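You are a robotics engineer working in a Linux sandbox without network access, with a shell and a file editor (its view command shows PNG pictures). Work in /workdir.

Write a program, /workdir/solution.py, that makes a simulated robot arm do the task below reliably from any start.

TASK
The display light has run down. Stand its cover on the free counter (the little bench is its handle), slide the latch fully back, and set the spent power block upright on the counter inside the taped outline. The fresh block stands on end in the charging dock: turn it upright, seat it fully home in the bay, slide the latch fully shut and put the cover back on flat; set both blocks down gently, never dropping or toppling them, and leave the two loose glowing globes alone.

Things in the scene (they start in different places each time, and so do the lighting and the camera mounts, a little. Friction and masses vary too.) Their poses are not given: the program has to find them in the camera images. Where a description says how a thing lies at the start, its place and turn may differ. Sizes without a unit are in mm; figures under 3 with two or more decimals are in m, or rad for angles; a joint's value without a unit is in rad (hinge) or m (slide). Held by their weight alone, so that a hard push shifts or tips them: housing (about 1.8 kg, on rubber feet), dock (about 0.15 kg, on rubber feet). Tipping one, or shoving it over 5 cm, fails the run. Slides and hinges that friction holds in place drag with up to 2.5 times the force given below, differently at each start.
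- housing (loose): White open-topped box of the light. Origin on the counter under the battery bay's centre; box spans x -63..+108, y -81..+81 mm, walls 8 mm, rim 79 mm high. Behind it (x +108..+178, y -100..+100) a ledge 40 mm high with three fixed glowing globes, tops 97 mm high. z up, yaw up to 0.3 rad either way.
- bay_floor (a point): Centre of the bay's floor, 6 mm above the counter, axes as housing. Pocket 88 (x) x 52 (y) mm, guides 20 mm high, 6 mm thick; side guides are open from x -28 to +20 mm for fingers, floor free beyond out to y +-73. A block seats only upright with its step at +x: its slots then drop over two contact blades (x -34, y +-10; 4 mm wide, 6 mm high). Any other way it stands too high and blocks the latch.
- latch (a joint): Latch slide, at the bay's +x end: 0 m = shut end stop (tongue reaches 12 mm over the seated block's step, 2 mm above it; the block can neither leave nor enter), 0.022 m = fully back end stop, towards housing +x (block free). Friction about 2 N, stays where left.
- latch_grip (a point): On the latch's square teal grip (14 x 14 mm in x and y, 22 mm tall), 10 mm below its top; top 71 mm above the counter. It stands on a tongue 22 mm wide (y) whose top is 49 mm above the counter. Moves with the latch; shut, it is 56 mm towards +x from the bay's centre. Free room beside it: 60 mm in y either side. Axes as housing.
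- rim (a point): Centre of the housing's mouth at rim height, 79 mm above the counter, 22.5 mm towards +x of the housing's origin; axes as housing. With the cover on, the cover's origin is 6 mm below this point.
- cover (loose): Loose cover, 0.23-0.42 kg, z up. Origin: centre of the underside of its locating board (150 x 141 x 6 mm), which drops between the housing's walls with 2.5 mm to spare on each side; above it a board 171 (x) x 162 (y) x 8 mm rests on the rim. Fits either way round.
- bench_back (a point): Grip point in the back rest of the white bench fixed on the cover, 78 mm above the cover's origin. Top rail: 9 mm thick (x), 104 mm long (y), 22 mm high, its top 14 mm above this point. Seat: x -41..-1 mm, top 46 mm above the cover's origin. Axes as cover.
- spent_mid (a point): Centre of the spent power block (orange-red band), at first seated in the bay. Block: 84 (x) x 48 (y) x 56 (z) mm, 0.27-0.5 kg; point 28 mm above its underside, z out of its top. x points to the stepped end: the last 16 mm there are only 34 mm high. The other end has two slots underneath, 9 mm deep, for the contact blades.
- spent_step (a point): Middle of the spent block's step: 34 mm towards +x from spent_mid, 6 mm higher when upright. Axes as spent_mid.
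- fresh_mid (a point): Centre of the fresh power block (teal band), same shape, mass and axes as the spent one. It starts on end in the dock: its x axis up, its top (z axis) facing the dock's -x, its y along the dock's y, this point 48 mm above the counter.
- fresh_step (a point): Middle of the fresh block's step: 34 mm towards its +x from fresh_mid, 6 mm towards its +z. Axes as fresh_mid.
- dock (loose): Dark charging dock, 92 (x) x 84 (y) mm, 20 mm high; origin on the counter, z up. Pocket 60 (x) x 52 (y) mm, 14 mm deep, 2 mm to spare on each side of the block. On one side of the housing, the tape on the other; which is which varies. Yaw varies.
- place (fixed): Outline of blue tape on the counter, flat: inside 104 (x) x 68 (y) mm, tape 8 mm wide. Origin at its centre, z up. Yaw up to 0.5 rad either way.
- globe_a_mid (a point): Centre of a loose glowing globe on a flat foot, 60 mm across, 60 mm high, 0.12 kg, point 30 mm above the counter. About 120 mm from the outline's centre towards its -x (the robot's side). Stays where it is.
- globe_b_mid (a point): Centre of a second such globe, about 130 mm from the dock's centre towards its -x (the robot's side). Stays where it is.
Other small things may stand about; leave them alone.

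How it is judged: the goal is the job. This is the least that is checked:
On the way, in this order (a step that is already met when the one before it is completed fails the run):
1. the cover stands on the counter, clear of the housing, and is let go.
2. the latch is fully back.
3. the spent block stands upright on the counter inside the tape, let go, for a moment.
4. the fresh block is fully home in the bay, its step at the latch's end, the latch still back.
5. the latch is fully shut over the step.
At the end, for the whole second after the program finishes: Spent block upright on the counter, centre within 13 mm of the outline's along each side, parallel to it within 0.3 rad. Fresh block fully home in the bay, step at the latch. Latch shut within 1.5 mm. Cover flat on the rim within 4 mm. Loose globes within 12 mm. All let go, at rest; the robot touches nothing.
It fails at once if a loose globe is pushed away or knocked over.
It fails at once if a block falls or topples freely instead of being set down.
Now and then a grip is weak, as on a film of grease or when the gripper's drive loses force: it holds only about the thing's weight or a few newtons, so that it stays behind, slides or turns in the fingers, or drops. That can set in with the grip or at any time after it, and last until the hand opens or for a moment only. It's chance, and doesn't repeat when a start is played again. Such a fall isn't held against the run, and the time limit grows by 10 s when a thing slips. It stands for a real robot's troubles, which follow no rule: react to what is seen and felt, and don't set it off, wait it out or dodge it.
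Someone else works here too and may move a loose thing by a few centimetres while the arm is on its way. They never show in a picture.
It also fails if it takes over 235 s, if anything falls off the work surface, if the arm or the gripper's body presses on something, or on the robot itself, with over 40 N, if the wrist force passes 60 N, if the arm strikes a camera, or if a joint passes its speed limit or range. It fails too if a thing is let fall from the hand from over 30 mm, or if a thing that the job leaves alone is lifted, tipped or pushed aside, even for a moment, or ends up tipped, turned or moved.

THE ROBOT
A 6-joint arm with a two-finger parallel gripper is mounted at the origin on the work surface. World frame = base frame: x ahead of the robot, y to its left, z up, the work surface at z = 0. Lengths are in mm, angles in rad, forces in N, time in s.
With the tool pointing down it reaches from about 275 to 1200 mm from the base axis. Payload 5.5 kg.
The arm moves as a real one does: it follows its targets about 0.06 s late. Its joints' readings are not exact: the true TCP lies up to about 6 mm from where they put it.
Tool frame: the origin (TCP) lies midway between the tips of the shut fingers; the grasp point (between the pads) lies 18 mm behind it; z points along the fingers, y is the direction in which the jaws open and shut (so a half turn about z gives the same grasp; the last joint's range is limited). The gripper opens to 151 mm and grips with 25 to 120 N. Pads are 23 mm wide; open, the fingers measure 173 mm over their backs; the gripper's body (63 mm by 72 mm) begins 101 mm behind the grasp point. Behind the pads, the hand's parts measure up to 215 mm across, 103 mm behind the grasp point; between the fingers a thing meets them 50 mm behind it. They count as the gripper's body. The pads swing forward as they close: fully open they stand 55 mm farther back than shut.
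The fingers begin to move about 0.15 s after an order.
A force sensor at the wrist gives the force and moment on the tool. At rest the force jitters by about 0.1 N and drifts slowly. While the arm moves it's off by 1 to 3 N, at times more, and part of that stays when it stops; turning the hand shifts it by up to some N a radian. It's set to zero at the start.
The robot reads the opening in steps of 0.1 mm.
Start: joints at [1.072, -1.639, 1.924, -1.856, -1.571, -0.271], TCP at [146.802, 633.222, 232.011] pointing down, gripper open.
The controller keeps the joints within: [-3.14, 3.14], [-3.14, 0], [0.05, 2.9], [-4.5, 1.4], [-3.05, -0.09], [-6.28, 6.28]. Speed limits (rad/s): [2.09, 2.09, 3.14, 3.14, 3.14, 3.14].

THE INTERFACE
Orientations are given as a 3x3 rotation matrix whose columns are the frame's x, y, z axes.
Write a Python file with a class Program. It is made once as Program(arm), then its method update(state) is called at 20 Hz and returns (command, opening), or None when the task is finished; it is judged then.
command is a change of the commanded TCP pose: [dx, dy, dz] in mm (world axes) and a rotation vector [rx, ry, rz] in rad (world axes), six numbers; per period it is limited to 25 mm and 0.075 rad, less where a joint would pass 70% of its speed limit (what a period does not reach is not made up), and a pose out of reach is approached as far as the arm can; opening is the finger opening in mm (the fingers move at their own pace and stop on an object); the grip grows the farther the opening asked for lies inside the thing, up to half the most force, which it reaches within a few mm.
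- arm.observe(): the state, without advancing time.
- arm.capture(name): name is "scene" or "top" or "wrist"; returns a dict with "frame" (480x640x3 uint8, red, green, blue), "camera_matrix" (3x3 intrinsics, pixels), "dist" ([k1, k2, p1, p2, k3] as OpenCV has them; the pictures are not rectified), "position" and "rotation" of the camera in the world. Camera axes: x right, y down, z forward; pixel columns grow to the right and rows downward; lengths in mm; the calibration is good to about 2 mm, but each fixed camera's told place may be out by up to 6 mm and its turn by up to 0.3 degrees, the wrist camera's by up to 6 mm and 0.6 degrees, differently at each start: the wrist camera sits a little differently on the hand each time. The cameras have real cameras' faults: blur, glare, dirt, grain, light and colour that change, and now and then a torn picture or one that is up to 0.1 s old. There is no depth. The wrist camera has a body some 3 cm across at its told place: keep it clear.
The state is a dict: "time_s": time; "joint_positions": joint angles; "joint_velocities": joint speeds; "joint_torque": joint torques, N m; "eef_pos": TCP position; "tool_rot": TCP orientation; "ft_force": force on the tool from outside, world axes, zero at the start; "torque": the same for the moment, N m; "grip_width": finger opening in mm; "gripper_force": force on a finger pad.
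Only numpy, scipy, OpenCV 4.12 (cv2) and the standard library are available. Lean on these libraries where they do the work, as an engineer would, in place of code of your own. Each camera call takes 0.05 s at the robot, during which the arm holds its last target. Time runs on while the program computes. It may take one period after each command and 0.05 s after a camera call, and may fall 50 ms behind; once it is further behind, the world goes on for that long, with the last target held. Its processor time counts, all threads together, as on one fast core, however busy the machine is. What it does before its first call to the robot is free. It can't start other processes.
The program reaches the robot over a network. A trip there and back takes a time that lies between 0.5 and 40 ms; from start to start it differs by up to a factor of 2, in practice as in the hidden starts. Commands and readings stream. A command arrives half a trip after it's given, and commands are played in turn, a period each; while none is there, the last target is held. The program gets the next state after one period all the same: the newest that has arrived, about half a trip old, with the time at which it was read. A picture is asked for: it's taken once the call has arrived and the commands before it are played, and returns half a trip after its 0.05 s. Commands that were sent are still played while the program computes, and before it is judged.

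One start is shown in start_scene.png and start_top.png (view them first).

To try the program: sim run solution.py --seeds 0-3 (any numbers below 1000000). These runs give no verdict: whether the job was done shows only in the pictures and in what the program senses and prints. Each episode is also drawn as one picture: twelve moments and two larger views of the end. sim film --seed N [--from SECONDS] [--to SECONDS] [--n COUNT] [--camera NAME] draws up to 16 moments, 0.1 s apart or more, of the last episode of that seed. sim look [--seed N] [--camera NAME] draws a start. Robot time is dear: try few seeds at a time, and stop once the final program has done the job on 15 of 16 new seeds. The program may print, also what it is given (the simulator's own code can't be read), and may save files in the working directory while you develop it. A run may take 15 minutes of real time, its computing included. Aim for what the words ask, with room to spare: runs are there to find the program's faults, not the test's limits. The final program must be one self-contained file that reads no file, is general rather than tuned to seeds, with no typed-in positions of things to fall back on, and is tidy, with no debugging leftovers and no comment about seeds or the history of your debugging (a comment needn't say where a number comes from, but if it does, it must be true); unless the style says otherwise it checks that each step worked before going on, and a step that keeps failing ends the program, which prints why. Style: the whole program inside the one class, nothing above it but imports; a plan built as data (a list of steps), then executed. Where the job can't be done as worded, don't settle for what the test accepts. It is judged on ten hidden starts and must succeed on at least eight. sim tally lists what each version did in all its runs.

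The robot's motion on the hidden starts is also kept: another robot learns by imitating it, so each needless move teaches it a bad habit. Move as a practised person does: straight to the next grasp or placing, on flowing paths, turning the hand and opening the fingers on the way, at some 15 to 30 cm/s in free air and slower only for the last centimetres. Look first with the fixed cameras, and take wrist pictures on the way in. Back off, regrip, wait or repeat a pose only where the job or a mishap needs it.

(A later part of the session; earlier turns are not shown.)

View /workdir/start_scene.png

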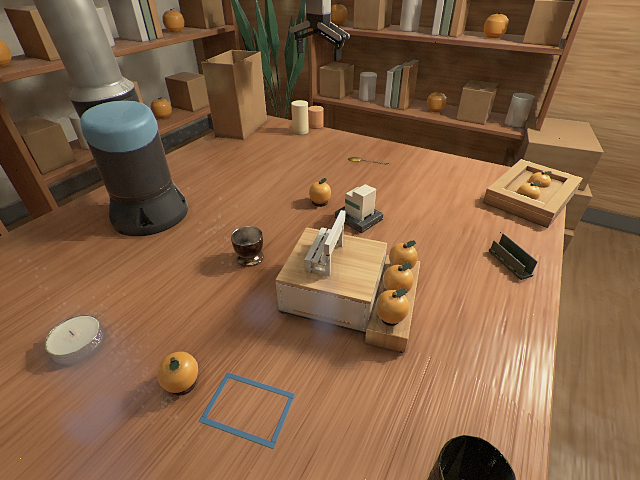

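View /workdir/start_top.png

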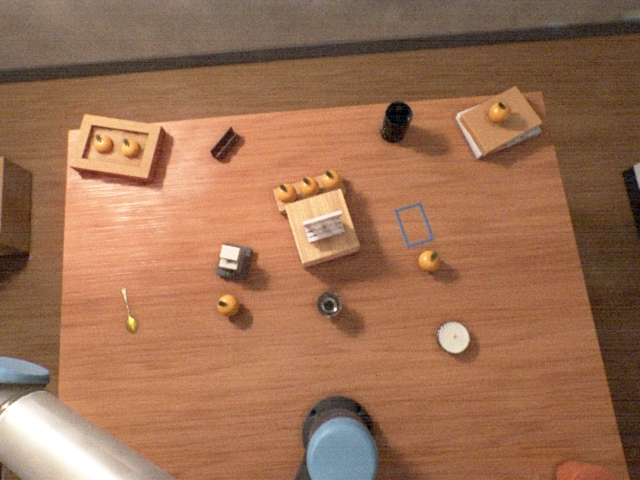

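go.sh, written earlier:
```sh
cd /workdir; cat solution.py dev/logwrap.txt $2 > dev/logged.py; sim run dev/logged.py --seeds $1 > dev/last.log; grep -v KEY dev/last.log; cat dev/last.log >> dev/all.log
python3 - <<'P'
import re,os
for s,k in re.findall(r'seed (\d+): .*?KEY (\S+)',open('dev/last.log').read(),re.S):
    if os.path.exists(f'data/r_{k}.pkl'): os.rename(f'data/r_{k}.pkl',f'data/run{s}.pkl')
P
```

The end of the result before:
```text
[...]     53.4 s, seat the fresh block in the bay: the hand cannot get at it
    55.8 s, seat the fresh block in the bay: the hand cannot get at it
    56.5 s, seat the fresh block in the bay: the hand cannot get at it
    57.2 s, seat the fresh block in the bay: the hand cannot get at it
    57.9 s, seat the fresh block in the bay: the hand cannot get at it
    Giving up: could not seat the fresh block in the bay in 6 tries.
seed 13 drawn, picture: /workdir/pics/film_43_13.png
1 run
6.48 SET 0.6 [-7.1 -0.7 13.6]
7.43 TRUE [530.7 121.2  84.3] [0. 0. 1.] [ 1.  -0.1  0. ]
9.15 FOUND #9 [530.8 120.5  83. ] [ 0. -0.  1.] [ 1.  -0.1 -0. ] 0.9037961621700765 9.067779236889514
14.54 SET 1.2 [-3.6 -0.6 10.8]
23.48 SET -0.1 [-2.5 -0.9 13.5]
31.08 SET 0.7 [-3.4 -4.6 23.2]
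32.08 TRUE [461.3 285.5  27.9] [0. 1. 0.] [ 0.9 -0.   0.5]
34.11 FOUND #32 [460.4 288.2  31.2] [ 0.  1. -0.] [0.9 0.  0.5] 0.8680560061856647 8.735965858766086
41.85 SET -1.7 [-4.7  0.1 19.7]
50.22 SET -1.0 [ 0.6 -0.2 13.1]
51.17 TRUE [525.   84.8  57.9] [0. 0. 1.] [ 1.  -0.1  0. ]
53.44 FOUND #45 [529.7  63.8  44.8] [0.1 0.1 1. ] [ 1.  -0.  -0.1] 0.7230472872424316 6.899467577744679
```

```bash
cd /workdir && cat solution.py
```

```bash
cd /workdir && sim tally | tail -40; cat dev/go.sh; cat dev/chk.py; ls dev data
```

```text
from itertools import combinations, product
from types import SimpleNamespace

import cv2
import numpy as np
from numpy.linalg import inv, norm
from scipy import ndimage
from scipy.spatial.transform import Rotation


class Program:
    """Changes the power block of the display light.

    Things are found by laying edge models on the pictures: roughly with the fixed cameras, then
    closely with the wrist camera on the way in. Steps are generators that yield one command per
    period. Poses are 4x4 matrices; units are mm, rad, N and s.
    """

    class Mishap(Exception):
        """A step did not go as it should."""

    # Motion
    PERIOD = 0.05
    FAST, NEAR, CREEP = 280.0, 130.0, 12.0
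    BRAKING, ACCELERATION = 600.0, 850.0
    MM_PER_RAD = 220.0                  # weighs turning against travel
    TOUCH, BUMP = 5.0, 28.0             # on the wrist
    FIRM = 42.0                         # on a pad
    MAX_LEAN = 0.9
    TRIES = 6

    # Arm: Denavit-Hartenberg rows (d, a, alpha) up to the TCP. The elbow's range is cut short to
    # keep the wrist off the upper arm.
    DH = ((180.7, 0, np.pi / 2), (0, -612.7, 0), (0, -571.55, 0),
          (174.15, 0, np.pi / 2), (119.85, 0, -np.pi / 2), (399.0, 0, 0))
    JOINT_RANGE = np.array([(-3.1, 3.1), (-3.1, -0.05), (0.1, 2.82), (-4.4, 1.3), (-2.9, -0.25), (-6.2, 6.2)])
    JOINT_SPEED = 0.62 * np.array([2.09, 2.09, 3.14, 3.14, 3.14, 3.14])

    # Hand
    DOWN = np.diag([-1.0, 1.0, -1.0, 1.0])      # pointing down, camera towards -x
    LINK = 80.0                                 # radius on which the pads swing
    # Edges of one half of the open hand in the tool frame, measured in wrist pictures.
    HAND_EDGES = np.array([
        [(9.0, 75.5, -56.6), (-6.9, 75.5, -56.6)], [(8.7, 87.3, -55.0), (8.4, 88.0, -82.2)],
        [(11.0, 13.5, -116.8), (10.5, 84.9, -91.1)], [(10.6, 8.3, -120.4), (8.1, 8.2, -121.4)],
        [(17.7, 23.4, -134.9), (19.7, 73.7, -121.2)], [(14.7, 35.1, -153.1), (13.4, 35.9, -160.6)],
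        [(-10.2, 90.8, -108.3), (-11.2, 99.0, -119.3)], [(8.5, 80.0, -51.7), (9.0, 85.5, -51.9)]])

    # Things
    LATCH_BACK, LATCH_SHUT = 22.0, 0.0
    # Ways a block can rest, the nearest to upright first: (height of its centre, pitch, roll).
    RESTS = ((28, 0, 0), (42, -np.pi / 2, 0), (24, 0, np.pi / 2), (24, 0, -np.pi / 2),
             (42, np.pi / 2, 0), (28, 0, np.pi))

    # Pictures
    CHANNELS = np.array([(0.3, 0.5, 0.2), (0.9, 0, -0.9), (0.6, -1.2, 0.6)])
    GAMMA = 2.0
    PLANAR = np.array([4, 4, 0, 0, 0, 0.05])            # freedom of a fit: flat at a known height,
    LEVEL = np.array([4, 4, 2, 0, 0, 0.05])             # flat,
    ASKEW = np.array([4, 4, 4, 0.08, 0.08, 0.08])       # or perhaps tilted
    SEEN, SURE = 0.3, 0.45                              # shares of a thing's edges that agree with a fit

    def __init__(self, arm):
        cv2.setNumThreads(1)
        self.shapes = self.build_shapes()
        self.arm = arm
        self.lenses = {}
        self.mount = self.told_mount = self.scene_pose = None
        self.at = {}                    # where each thing is believed to be
        self.latch = self.LATCH_SHUT
        self.cover_height = None        # of the cover's origin when it is on, as the arm measures
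        self.clutter = None
        self.held = self.grip = self.grip_width = None
        self.faded = False              # whether the present grip has ever lost force
        self.lost = None                # the thing to find again after a mishap
        self.state = arm.observe()
        self.target = self.tool()
        self.joints = np.array(self.state["joint_positions"])
        self.velocity = np.zeros(6)
        self.opening = 151.0
        plan = [
            ("look over the counter", self.survey, ()),
            ("stand the cover on the counter", self.carry, ("cover", "counter")),
            ("slide the latch back", self.slide_latch, (self.LATCH_BACK,)),
            ("set the spent block inside the tape", self.carry, ("spent", "tape")),
            ("seat the fresh block in the bay", self.carry, ("fresh", "bay")),
            ("slide the latch shut", self.slide_latch, (self.LATCH_SHUT,)),
            ("put the cover back", self.carry, ("cover", "rim")),
            ("withdraw", self.withdraw, ()),
        ]
        self.commands = self.execute(plan)

    def update(self, state):
        self.state = state
        return next(self.commands, None)

    def execute(self, plan):
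        for title, step, arguments in plan:
            for attempt in range(self.TRIES):
                try:
                    if attempt:
                        yield from self.recover()
                    yield from step(*arguments)
                    break
                except self.Mishap as why:
                    print(f"{self.state['time_s']:.1f} s, {title}: {why}")
            else:
                print(f"Giving up: could not {title} in {self.TRIES} tries.")
                return
        print(f"Done after {self.state['time_s']:.1f} s.")

    # --------------------------------------------------------------------- steps

    def survey(self):
        """Finds everything roughly with the fixed cameras and calibrates the wrist camera."""
        self.calibrate_wrist()
        views = [self.picture("top"), self.picture("scene")]

        def find(shape, centres, yaw_range):
            poses = [self.pose(c, yaw) for c in centres for yaw in self.span(yaw_range, 0.1)]
            _, T = self.search(views, shape, poses, self.area(200, 6))[0]
            poses = [self.moved(T, turn=(0, 0, yaw)) for yaw in self.span(0.08, 0.04)]
            score, T = self.search(views, shape, poses, self.area(12, 3))[0]
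            if score < 0.17:
                raise self.Mishap("the fixed cameras do not show everything")
            return T

        # The housing is sought across the middle of the arm's reach, the others on either side of it.
        housing = find(self.shapes["covered"], [(600, 0, 0)], 0.3)
        sides = [housing[:3, 3] + (-70, y, 0) for y in (-300, 300)]
        dock, tape = find(self.shapes["docked"], sides, 0.6), find(self.shapes["tape"], sides, 0.5)
        self.at = {"housing": housing, "dock": dock, "tape": tape,
                   "fresh": dock @ self.pose((0, 0, 48), pitch=-np.pi / 2),
                   "globe_a": tape @ self.pose((-120, 0, 0)), "globe_b": dock @ self.pose((-130, 0, 0))}
        for name in ("globe_a", "globe_b"):
            _, self.at[name] = self.search(views, self.shapes[name], [self.at[name]], self.area(27, 3))[0]
        self.at["cover"], self.at["spent"] = self.site("rim"), self.site("bay")
        self.clutter = self.map_clutter(*views)
        yield from self.wait(self.PERIOD)

    def carry(self, name, site):
        """Takes a thing to a site; a block that no one grasp gets there is set down on the way."""
        for _ in range(4):
            if not self.held:
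                yield from self.pick(name, site)
            direct = name == "cover" or self.usable(self.site(site) @ inv(self.grip), name, self.grip_width)
            if direct and site != "counter":
                yield from self.place(name, site, lambda: self.site(site))
            else:
                yield from self.place(name, "counter", self.resting_place(name))
            if direct:
                return
        raise self.Mishap(f"the {name} block does not come upright")

    def slide_latch(self, end):
        def grasp():
            return self.at["housing"] @ self.pose((56 + self.latch, 0, 54)) @ self.DOWN

        yield from self.travel(self.raised(grasp(), 50), 36, dip=15)
        self.see_latch((yield from self.home_in(grasp, lambda: self.see("housing"), 24)))
        yield from self.move(grasp(), self.NEAR)
        yield from self.close_on(14)
        way = self.at["housing"][:3, 0] * (1 if end == self.LATCH_BACK else -1)
        start, stroke, drag = self.target, abs(end - self.latch), []

        def stopped():
            # The housing gives way under little more than the latch's own drag.
            drag.append(-self.state["ft_force"] @ way)
            due = (self.state["eef_pos"] - start[:3, 3]) @ way > stroke - 1.5
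            return drag[-1] > 16 or (due and drag[-1] > np.median(drag) + 3)

        yield from self.move(self.moved(start, way * stroke), 45, self.CREEP, until=stopped)
        yield from self.move(self.moved(start, way * (stroke + 3)), self.CREEP, until=stopped)
        yield from self.relax()
        slid = self.latch + self.gap(start, self.target)[0] @ self.at["housing"][:3, 0]
        self.latch = end if abs(slid - self.latch) > stroke - 1.5 else slid
        yield from self.release(70 if end == self.LATCH_BACK else 31, 14)
        scene = self.picture("scene")
        yield from self.move(self.raised(self.target, 26), self.NEAR, blend=14)
        self.see_latch(self.see("housing"))
        self.align_scene_camera(scene)
        if self.latch != end:
            raise self.Mishap(f"the latch stands at {self.latch:.1f} mm")

    def withdraw(self):
        yield from self.move(self.raised(self.target, 45))

    def recover(self):
        """Gets the hand clear after a mishap and finds again what was lost."""
        if not self.at:
            return
        yield from self.wait(0.4)
        self.target = self.tool()
        if not self.held:
            width = self.state["grip_width"]
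            yield from self.release(min(width + 20, 110), min(width + 10, 100))
        yield from self.move(self.raised(self.target, 20), self.NEAR, blend=8, guarded=False)
        self.watch_housing()
        if self.lost:
            yield from self.find_again(self.lost)
            self.lost = None

    # ---------------------------------------------------------- picking, placing

    def site(self, name):
        """The pose that a thing has when it stands at the named site."""
        if name == "tape":
            return self.at["tape"] @ self.pose((0, 0, 28))
        if name == "bay":
            return self.at["housing"] @ self.pose((0, 0, 34))
        T = self.at["housing"] @ self.pose((22.5, 0, 73))
        return T if self.cover_height is None else self.raised(T, self.cover_height - T[2, 3])

    def pick(self, name, site):
        self.lost = name
        grasp, width = self.choose_grasp(name, site)

        def goal():
            return self.at[name] @ grasp

        depth = self.corners(name, self.at[name])[:, 2].max() - goal()[2, 3]
        yield from self.travel(self.over(goal(), depth + 50), width + 22, dip=35)
        yield from self.home_in(goal, lambda: self.see_loose(name), depth + 10)
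        if self.cover_height is None:
            self.cover_height = self.at["cover"][2, 3]
        if not self.usable(goal(), name, width, slack=0.09):
            raise self.Mishap("it no longer lies where that grasp is free")
        yield from self.move(goal(), self.NEAR)
        yield from self.close_on(width)
        self.held, self.grip, self.grip_width = name, inv(grasp), self.state["grip_width"]
        self.lost, self.faded = None, False
        yield from self.lift()

    def lift(self):
        """Starts to lift the held thing, and puts it back if the grip does not hold."""
        name, start, grip = self.held, self.target, self.grip
        yield from self.move(self.raised(start, 40), self.NEAR, blend=20)
        if not self.see_grip() and self.state["gripper_force"] > self.FIRM:
            return
        self.faded = True
        yield from self.wait(0.25)
        sliding = self.see_grip() or self.state["gripper_force"] < self.FIRM
        shift, turn = self.gap(start @ grip, start @ self.grip)
        if not sliding and norm(shift) < 10 and norm(turn) < 0.3:
            return
        if self.target[2, 3] - start[2, 3] + shift[2] > 3:
            yield from self.set_down(start, max(-shift[2], 0) + 3)
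        yield from self.let_go()
        self.lost = name
        raise self.Mishap("it slid in the fingers and was put back")

    def place(self, name, site, rest):
        """Sets the held thing down at the pose rest(), lets go and checks that it stands there."""
        def goal():
            return rest() @ inv(self.grip)

        def look():
            view = self.picture("wrist")
            slipped = self.see_grip(view, depth=2.0 if site == "bay" else 0.0)
            if slipped and not self.usable(goal(), name, self.grip_width, slack=0.03):
                raise self.Mishap("it has turned too far in the fingers")
            if site == "tape":
                tape = self.locate("tape", view, self.PLANAR, yaw_range=0.1)
                if tape.agree > self.SURE:      # it cannot move, so it does no harm if the block hides it
                    self.note("tape", tape.pose)
            elif site == "bay":
                self.see("housing", view)
            elif site == "rim":
                self.watch_housing()

        entry = {"bay": 20, "rim": 6}.get(site, 0)      # how deep it goes between its guides
        underside = self.corners(name, rest())[:, 2].min()
        yield from self.travel(self.raised(goal(), self.cruise() - underside), self.opening)
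        yield from self.home_in(goal, look, entry + 22)
        for dx, dy in [(0, 0), (0, 0), (1, 0), (-1, 0), (0, 1), (0, -1), (1, 1), (-1, 1), (-1, -1), (1, -1)]:
            aim = self.moved(goal(), rest()[:3, :3] @ (2.5 * dx, 2.5 * dy, 0))
            short = yield from self.set_down(aim, entry + 4)
            if not entry or short < 0.55 * entry:
                break
            yield from self.move(self.raised(self.target, 5), self.NEAR)
            look()
        else:
            raise self.Mishap(f"it catches {short:.1f} mm above its seat")
        yield from self.let_go()
        self.lost = name
        self.at[name] = put = self.raised(self.at[name], -short)
        self.see(name, spread=self.ASKEW)
        shift, turn = self.gap(rest(), self.at[name])
        aside, proud = {"counter": (30, 9), "rim": (7, 4.5)}.get(site, (7, 9))
        if norm(shift[:2]) > aside or shift[2] > proud or norm(turn) > 0.15:
            raise self.Mishap(f"it stands {norm(shift):.1f} mm and {norm(turn):.2f} rad from its place")
        self.at[name], self.lost = put, None

    def set_down(self, goal, margin):
        """Lowers the held thing until it touches, and returns how far above the goal that was."""
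        yield from self.move(self.raised(goal, margin), self.NEAR, self.CREEP)
        felt = []

        def touching():
            felt.append(self.state["ft_force"][2])
            return felt[-1] > min(np.median(felt[-20:]), 3) + self.TOUCH

        touched = yield from self.move(self.raised(goal, -10), self.CREEP, until=touching)
        if not touched and not self.faded:      # weak fingers slide on instead of pressing
            raise self.Mishap("nothing is felt beneath it")
        yield from self.relax()
        return self.target[2, 3] - goal[2, 3]

    def close_on(self, width):
        self.opening = max(width - 14, 0)
< truncated lines 311-792 >
...h / step))
        return np.arange(-n, n + 1) * step

    @classmethod
    def area(cls, reach, step, heights=(0,)):
        return cls.span(reach, step), cls.span(reach, step), heights

    @staticmethod
    def grid(xs, ys, zs=(0,)):
        return np.stack(np.meshgrid(xs, ys, zs, indexing="ij"), -1).reshape(-1, 3).astype(float)

    # -------------------------------------------------------------------- shapes

    @classmethod
    def box_edges(cls, box):
        """The edges of a box given as its ranges in x, y and z."""
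        corners = np.unique(cls.grid(*box), axis=0)
        return [(a, b) for a, b in combinations(corners, 2) if np.count_nonzero(a != b) == 1]

    @classmethod
    def shape(cls, boxes=(), edges=(), solids=(), balls=(), spacing=5.0, least=1):
        """Edge samples of a thing. Boxes show edges and hide others; solids only hide."""
        points, tangents = [], []
        for a, b in [e for box in boxes for e in cls.box_edges(box)] + list(edges):
            along = np.subtract(b, a)
            n = max(least, int(round(norm(along) / spacing)))
            points += [a + along * (i + 0.5) / n for i in range(n)]
            tangents += [along / norm(along)] * n
        return SimpleNamespace(points=np.reshape(points, (-1, 3)), tangents=np.reshape(tangents, (-1, 3)),
                               solids=np.array([*boxes, *solids], float).reshape(-1, 3, 2), balls=balls)

    @classmethod
    def joined(cls, base, part, T):
        """One shape made of a base and of a part that stands square to it at pose T."""
        solids = np.sort(cls.apply(T, part.solids.transpose(0, 2, 1)).transpose(0, 2, 1))
        return SimpleNamespace(points=np.vstack([base.points, cls.apply(T, part.points)]),
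                               tangents=np.vstack([base.tangents, part.tangents @ T[:3, :3].T]),
                               solids=np.vstack([base.solids, solids]), balls=base.balls)

    @classmethod
    def build_shapes(cls):
        edges = cls.box_edges
        side = [(-42, -28), (42, -28), (42, 6), (26, 6), (26, 28), (-42, 28)]
        band = [((x, -24, 28), (x, 24, 28)) for x in (-0.5, 10.5)]
        band += [((x, y, -19), (x, y, 28)) for x in (-0.5, 10.5) for y in (-24, 24)]
        vents = [((x + dx, -15, 28), (x + dx, 15, 28)) for x in (-28, -20, -12) for dx in (-1.6, 1.6)]
        block = cls.shape(
            edges=[((a[0], y, a[1]), (b[0], y, b[1])) for a, b in zip(side, side[1:] + side[:1]) for y in (-24, 24)]
            + [((x, -24, z), (x, 24, z)) for x, z in side]
            + band + vents,
            solids=[((-42, 26), (-24, 24), (-28, 28)), ((-42, 42), (-24, 24), (-28, 6))], spacing=3.5)
        cover = cls.shape([((-85.5, 85.5), (-81, 81), (6, 14)), ((-4.5, 4.5), (-52, 52), (70, 92))],
                          edges(((-41.5, -1), (-50, 50), (46,))),
                          [((-41.5, -1), (-50, 50), (41, 46)), ((-75, 75), (-70.5, 70.5), (0, 6))], spacing=7)
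        box, ledge = ((-63, 108), (-81, 81), (3, 79)), ((108, 178), (-100, 100), (3, 40))
        globes = [((142.5, y, 70), 27) for y in (-66, 0, 66)]
        walls = [(x, (-81, 81), (0, 79)) for x in ((-63, -55), (100, 108))]
        walls += [((-63, 108), y, (0, 79)) for y in ((-81, -73), (73, 81))]
        guides = [(x, (-32, 32), (6, 26)) for x in ((-50, -44), (44, 50))]
        mouth = edges(((-55, 100), (-73, 73), (79,)))
        housing = cls.shape([ledge], edges(box) + mouth, walls + guides, globes, 8)
        dock = cls.shape([((-46, 46), (-42, 42), (2, 20))])
        globe = cls.shape(balls=[((0, 0, 30), 30)])
        return {
            "spent": block, "fresh": block, "cover": cover, "housing": housing, "dock": dock,
            "globe_a": globe, "globe_b": globe,
            "covered": cls.joined(cls.shape([box, ledge], balls=globes, spacing=10), cover, cls.pose((22.5, 0, 73))),
            "docked": cls.joined(dock, block, cls.pose((0, 0, 48), pitch=-np.pi / 2)),
            "tape": cls.shape(edges=edges(((-52, 52), (-34, 34), (0,))) + edges(((-60, 60), (-42, 42), (0,)))),
            "hand": cls.shape(edges=np.vstack([cls.HAND_EDGES, cls.HAND_EDGES * (1, -1, 1)]), spacing=3, least=5),
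        }

    def corners(self, name, T):
        """Corners of the box that bounds a thing at pose T."""
        shape = self.shapes[name]
        points = np.vstack([shape.points, *shape.solids.transpose(0, 2, 1),
                            *(np.add(centre, [[-radius], [radius]]) for centre, radius in shape.balls)])
        return self.apply(T, self.grid(*zip(points.min(0), points.max(0))))

    def hidden(self, points, eye, shape, T):
        """Which of the points the thing at pose T hides from the eye."""
        start = (eye - T[:3, 3]) @ T[:3, :3]
        rays = (points - eye) @ T[:3, :3] + 1e-9
        low = (shape.solids[:, None, :, 0] + 0.4 - start) / rays
        high = (shape.solids[:, None, :, 1] - 0.4 - start) / rays
        enter, leave = np.minimum(low, high).max(2), np.maximum(low, high).min(2)
        out = ((enter < leave) & (enter < 1) & (leave > 0)).any(0)
        for centre, radius in shape.balls:
            nearest = np.clip(rays @ (centre - start) / (rays ** 2).sum(1), 0, 1)
            out |= norm(start + rays * nearest[:, None] - centre, axis=1) < radius - 1
        return out

    def outline(self, view, shape, T, others=()):
        """World points on the thing's edges that the view sees, and their normals in the picture."""
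        eye = view.pose[:3, 3]
        points, tangents = [self.apply(T, shape.points)], [shape.tangents @ T[:3, :3].T]
        for centre, radius in shape.balls:
            centre = self.apply(T, centre)
            u, v = np.linalg.svd((centre - eye)[None])[2][1:]
            angle = np.linspace(0, 2 * np.pi, 24, endpoint=False)[:, None]
            points.append(centre + radius * (u * np.cos(angle) + v * np.sin(angle)))
            tangents.append(v * np.cos(angle) - u * np.sin(angle))
        points, tangents = np.vstack(points), np.vstack(tangents)
        pixels = self.project(view, points)
        along = self.project(view, points + tangents) - pixels
        length = norm(along, axis=1)
        keep = (self.sample(view.clear, pixels[None])[0] == 255) & (length > 0.25 * np.median(length))
        for other, where in [(shape, T), *others]:
            keep[keep] = ~self.hidden(points[keep], eye, other, where)
        keep = np.flatnonzero(keep)
        keep = keep[np.sort(np.unique(pixels[keep] // 3 @ (1, 1000), return_index=True)[1])]    # one to a spot
        return points[keep], along[keep, ::-1] * (1, -1) / length[keep, None]

    # ------------------------------------------------------------------ pictures

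    @staticmethod
    def project(view, points):
        q = (points - view.pose[:3, 3]) @ view.pose[:3, :3] @ view.K.T
        return q[..., :2] / np.maximum(q[..., 2:], 10.0)

    @staticmethod
    def sample(image, pixels):
        return cv2.remap(image, pixels.astype(np.float32), None, cv2.INTER_LINEAR)

    def picture(self, name):
        """A rectified picture as brightness and colour, with the camera's pose."""
        shot = self.arm.capture(name)
        K = np.array(shot["camera_matrix"])
        if name not in self.lenses:
            self.lenses[name] = cv2.initUndistortRectifyMap(
                K, np.array(shot["dist"]), None, K, (640, 480), cv2.CV_16SC2)
        rgb = cv2.remap(shot["frame"], *self.lenses[name], cv2.INTER_LINEAR, borderMode=cv2.BORDER_REPLICATE)
        image = cv2.GaussianBlur(cv2.transform(rgb.astype(np.float32), self.CHANNELS), (5, 5), 0.7)
        light = cv2.GaussianBlur(cv2.LUT(rgb, np.float32(np.linspace(0, 1, 256) ** self.GAMMA)), (5, 5), 1.0)
        view = SimpleNamespace(name=name, K=K, image=image, light=light, pose=np.eye(4), tool=self.tool(), field=None,
                               clear=np.zeros((480, 640), np.uint8))
        view.pose[:3, :3], view.pose[:3, 3] = shot["rotation"], shot["position"]
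        view.clear[6:-6, 6:-6] = 255
        if name == "scene" and self.scene_pose is not None:
            view.pose = self.scene_pose
        if name == "wrist" and self.mount is not None:
            view.tool = view.pose @ inv(self.told_mount)
            view.pose = view.tool @ self.mount
            for part in self.hand_parts(self.state["grip_width"])[2:]:
                self.blank(view, view.clear, self.apply(view.tool, part))
        return view

    def relative(self, view, T):
        """The same view with its pose given in the frame T."""
        self.edge_field(view)
        return SimpleNamespace(**{**vars(view), "pose": inv(T) @ view.pose})

    def without_hand(self, view):
        """The same view with the hand, and what it holds, blanked out."""
        clear = view.clear.copy()
        for box in self.shapes[self.held].solids if self.held else ():
            self.blank(view, clear, self.apply(view.tool @ self.grip, self.grid(*box + (-2.5, 2.5))))
        field = self.edge_field(view)
        field = field * (cv2.erode(cv2.resize(clear, field.shape[1::-1]), None) > 0)[..., None]
        return SimpleNamespace(**{**vars(view), "clear": clear, "field": field})

    def blank(self, view, mask, points):
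        cv2.fillConvexPoly(mask, cv2.convexHull(self.project(view, points).astype(np.int32)), 0)

    def pad_setback(self, opening):
        return self.LINK - np.sqrt(self.LINK ** 2 - (opening / 2) ** 2)

    def hand_parts(self, opening):
        """Corners of convex pieces that enclose the hand, in the tool frame; the fingertips first."""
        swing = np.array([0, opening / 2, self.LINK - self.pad_setback(opening)])
        tip = self.grid((-12, 12), (0, 12), (-125, -80)) + swing
        pivots = self.grid((-13, 13), (5, 22), (-128, -114)), self.grid((-22, 22), (12, 33), (-150, -132))
        half = [tip] + [np.vstack([pivot, pivot + swing]) for pivot in pivots]
        return [part * (1, y, 1) for part in half for y in (-1, 1)] + [self.grid((-19, 19), (-37, 37), (-200, -124))]

    def edge_field(self, view):
        """Edge strength (0 to 1) times cosine and sine of twice the edge normal's angle."""
        if view.field is None:
            view.scale = 0.5 if view.name == "wrist" else 1.0
            image = cv2.pyrDown(view.image) if view.scale < 1 else view.image
            gx, gy = (cv2.Sobel(image, -1, dx, 1 - dx, scale=0.125) for dx in (1, 0))
            xx, xy, yy = (cv2.transform(g, np.ones((1, 3))) for g in (gx * gx, gx * gy, gy * gy))
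            strength = np.sqrt(xx + yy) + 1e-3
            weight = 1 / (strength * (strength + 2 + 2 * np.median(strength[::8, ::8])))
            field = cv2.merge([(xx - yy) * weight, 2 * xy * weight])
            view.field = cv2.GaussianBlur(field, (5, 5), 0.8) - cv2.blur(field, (21, 21))
        return view.field

    def search(self, views, shape, poses, axes, others=()):
        """Tries each pose on a grid of shifts in x, y and z; returns the peaks as (score, pose), best first."""
        shifts, found = self.grid(*axes), []

        def spread(values):
            return ndimage.maximum_filter(values.reshape([*map(len, axes)]), 3).ravel()

        for T in poses:
            score = np.zeros(len(shifts))
            for view in views:
                points, normals = self.outline(view, shape, T, others)
                if len(points) < 10:
                    continue
                stride = 1 + len(points) // 130
                weight = stride / np.sqrt(100 * len(points))
                points, (nx, ny) = points[::stride], normals[::stride].T
                field = self.edge_field(view)
                P = view.pose[:3, :3] @ view.K.T * (view.scale, view.scale, 1)
                a, b = np.float32(shifts @ P), np.float32((points - view.pose[:3, 3]) @ P)
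                u, v, w = (np.add.outer(a[:, i], b[:, i]) for i in range(3))
                seen = cv2.remap(field, u / w, v / w, cv2.INTER_NEAREST).reshape(len(shifts), -1)
                match = seen @ np.float32(np.c_[nx * nx - ny * ny, 2 * nx * ny].ravel()) * weight
                if len(views) > 1:      # cameras disagree by a few mm
                    match = 0.3 * match + 0.7 * spread(match)
                score += match
            peaks = np.flatnonzero(score == spread(score))
            found += [(score[i] / len(views), self.moved(T, shifts[i])) for i in peaks[np.argsort(score[peaks])[-2:]]]
        return sorted(found, key=lambda f: -f[0])

    def nearest_edges(self, view, pixels, normals, reach):
        """Offset along each normal to the picture's nearest clear edge, and how sure it is (0 to 1)."""
        steps = np.arange(-reach - 2, reach + 3)
        line = pixels[:, None] + steps[:, None] * normals[:, None]
        aside = normals[:, None, ::-1] * (1.5, -1.5)
        # Blur spreads evenly to both sides of an edge only in linear light.
        profile = sum(self.sample(view.light, line + k * aside) for k in (-1, 0, 1)) / 3
        gain = 255 / self.GAMMA * (profile.mean((1, 2)) + 0.005) ** (1 / self.GAMMA - 1)
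        slope = gain[:, None] * norm((profile[:, 2:] - profile[:, :-2]) @ self.CHANNELS.T, axis=2) / 2
        peaks = slope[:, 1:-1] * (slope[:, 1:-1] >= np.maximum(slope[:, :-2], slope[:, 2:]))
        i = (peaks / (peaks + 5) * np.exp(-0.5 * (steps[2:-2] / reach) ** 2)).argmax(1)
        rows = np.arange(len(i))
        before, at, after = (slope[rows, i + k] for k in range(3))
        vertex = np.clip(0.5 * (before - after) / np.minimum(before - 2 * at + after, -1e-6), -1, 1)
        return i - reach + vertex, peaks[rows, i] ** 2 / (peaks[rows, i] ** 2 + 6)

    def fit(self, view, shape, T, spread, others=(), pivot=None):
        """Lays the thing's edges on the picture's, straying from T by about spread (shift, turn).

        Returns the pose, the share of edge samples that agree, and the support they lend it."""
        pivot = T[:3, 3] if pivot is None else pivot
        points, normals = self.outline(view, shape, T, others)
        if len(points) < 10:
            return SimpleNamespace(pose=T, agree=0.0, support=-np.inf)

        def pixels(x):
            return self.project(view, self.apply(self.moved(np.eye(4), *np.split(x * spread, 2), pivot), points))

        x = np.zeros(6)
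        J = np.stack([((pixels(0.01 * e) - pixels(x)) * normals).sum(1) / 0.01 for e in np.eye(6)], 1)
        for reach, tolerance in ((5, 2.0), (3, 1.0), (2, 0.7)):
            offset, sure = self.nearest_edges(view, pixels(x), normals, reach)
            dx = np.zeros(6)
            for _ in range(5):
                weight = sure / (1 + ((offset - J @ dx) / tolerance) ** 2) ** 2
                dx = np.linalg.solve(J.T * weight @ J + 2 * np.eye(6), J.T @ (weight * offset) - 2 * x)
            x += dx
        agree = np.mean(sure * (np.abs(offset - J @ dx) < 1.2))
        return SimpleNamespace(pose=self.moved(T, *np.split(x * spread, 2), pivot), agree=agree,
                               support=(agree - 0.2) * np.sqrt(len(points)))
```

```text
versions 1-6: 20 runs
version 7, dev/logged.py: 1 runs, on seeds 1; peak wrist force 36 N, highest fall 6 mm, largest shift of a thing to be left alone 0 mm
version 8, dev/logged.py: 1 runs, on seeds 1; peak wrist force 20 N, highest fall 0 mm, largest shift of a thing to be left alone 0 mm
version 9, dev/logged.py: 4 runs, on seeds 0-3; peak wrist force 25 N, highest fall 0 mm, largest shift of a thing to be left alone 0 mm
version 10, dev/logged.py: 4 runs, on seeds 4-7; peak wrist force 26 N, highest fall 0 mm, largest shift of a thing to be left alone 1 mm
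version 11, dev/logged.py: 3 runs, on seeds 8-10; peak wrist force 25 N, highest fall 0 mm, largest shift of a thing to be left alone 0 mm
version 12, dev/logged.py: 2 runs, on seeds 9,11; peak wrist force 57 N, highest fall 0 mm, largest shift of a thing to be left alone 0 mm
version 13, dev/logged.py: 2 runs, on seeds 13-14; peak wrist force 16 N, highest fall 0 mm, largest shift of a thing to be left alone 0 mm
version 14, dev/logged.py: 2 runs, on seeds 13-14; peak wrist force 27 N, highest fall 0 mm, largest shift of a thing to be left alone 8 mm
version 15, dev/logged.py: 1 runs, on seeds 14; peak wrist force 44 N, highest fall 1 mm, largest shift of a thing to be left alone 30 mm
version 16, dev/logged.py: 1 runs, on seeds 14; peak wrist force 15 N, highest fall 1 mm, largest shift of a thing to be left alone 0 mm
version 17, dev/logged.py: 1 runs, on seeds 14; peak wrist force 37 N, highest fall 1 mm, largest shift of a thing to be left alone 0 mm
version 18, dev/logged.py: 1 runs, on seeds 13; peak wrist force 27 N, highest fall 0 mm, largest shift of a thing to be left alone 0 mm
The program as it stands hasn't run.
cd /workdir; cat solution.py dev/logwrap.txt $2 > dev/logged.py; sim run dev/logged.py --seeds $1 > dev/last.log; grep -v KEY dev/last.log; cat dev/last.log >> dev/all.log
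python3 - <<'P'
import re,os
for s,k in re.findall(r'seed (\d+): .*?KEY (\S+)',open('dev/last.log').read(),re.S):
    if os.path.exists(f'data/r_{k}.pkl'): os.rename(f'data/r_{k}.pkl',f'data/run{s}.pkl')
P
from show import *
ims=[]
for s in sys.argv[1:]:
    L,P,view=replay(s);at=L['shots'][-1][3]
    def crop(c,p,r): u=proj(c,p);return cv2.resize(cv2.getRectSubPix(c['frame'],(2*r,2*r),tuple(map(float,u))),(240,240),interpolation=cv2.INTER_CUBIC)
    sees=[e for e in L['ev'] if e[1]=='see'];n=lambda e:L['shots'][int(e[3][1:])][1]
    tl=[e[0] for e in L['ev'] if e[1]=='latch'][-1];el=[e for e in sees if e[0]==tl][-1];es=[e for e in sees if e[2]=='spent'][-1]
    row=[crop(L['end'][0],P.apply(at['housing'],(30,0,70)),80),crop(L['end'][1],at['tape'][:3,3],40),crop(n(es),P.apply(at['tape'],(-10,0,0)),100),crop(n(el),P.apply(at['housing'],(25,0,55)),100)]
    cv2.putText(row[0],s,(5,20),0,.7,(255,255,0),2);ims+=row
    big=[(round(e[0],1),e[2],e[6].round().tolist()) for e in sees if norm(e[6])>11]
    print(s,'sets',[float(e[2]) for e in L['ev'] if e[1]=='SET'],'minagree',min(max(e[8]) for e in sees),'shots',len(L['shots']),'cpu',round(sorted(t[4] for t in L['ticks'])[-2],3),big,[(round(e[0],1),e[4].round(1).tolist(),e[5][1].round(1)) for e in L['ev'] if e[1]=='grip' and norm(e[4])>2.5])
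save('a',tile(ims,8))
data:
calib.pkl
mount1.pkl
mountK.pkl
run0.pkl
run1.pkl
run10.pkl
run11.pkl
run13.pkl
run14.pkl
run2.pkl
run3.pkl
run4.pkl
run5.pkl
run6.pkl
run7.pkl
run8.pkl
run9.pkl
run901.pkl
start0.pkl
start1.pkl
start10.pkl
start11.pkl
start12.pkl
start13.pkl
start14.pkl
start15.pkl
start2.pkl
start3.pkl
start4.pkl
start5.pkl
start6.pkl
start7.pkl
start8.pkl
start9.pkl

dev:
all.log
b2.py
bench.py
bundle.py
calib.py
chk.py
core.py
ed.py
ev.py
go.sh
grab.log
grab.py
hand.py
head.txt
inhand.py
inj1.txt
inj2.txt
kin.py
last.log
logged.py
logwrap.txt
off.py
probe.py
show.py
spd.py
u.py
vis.txt
```

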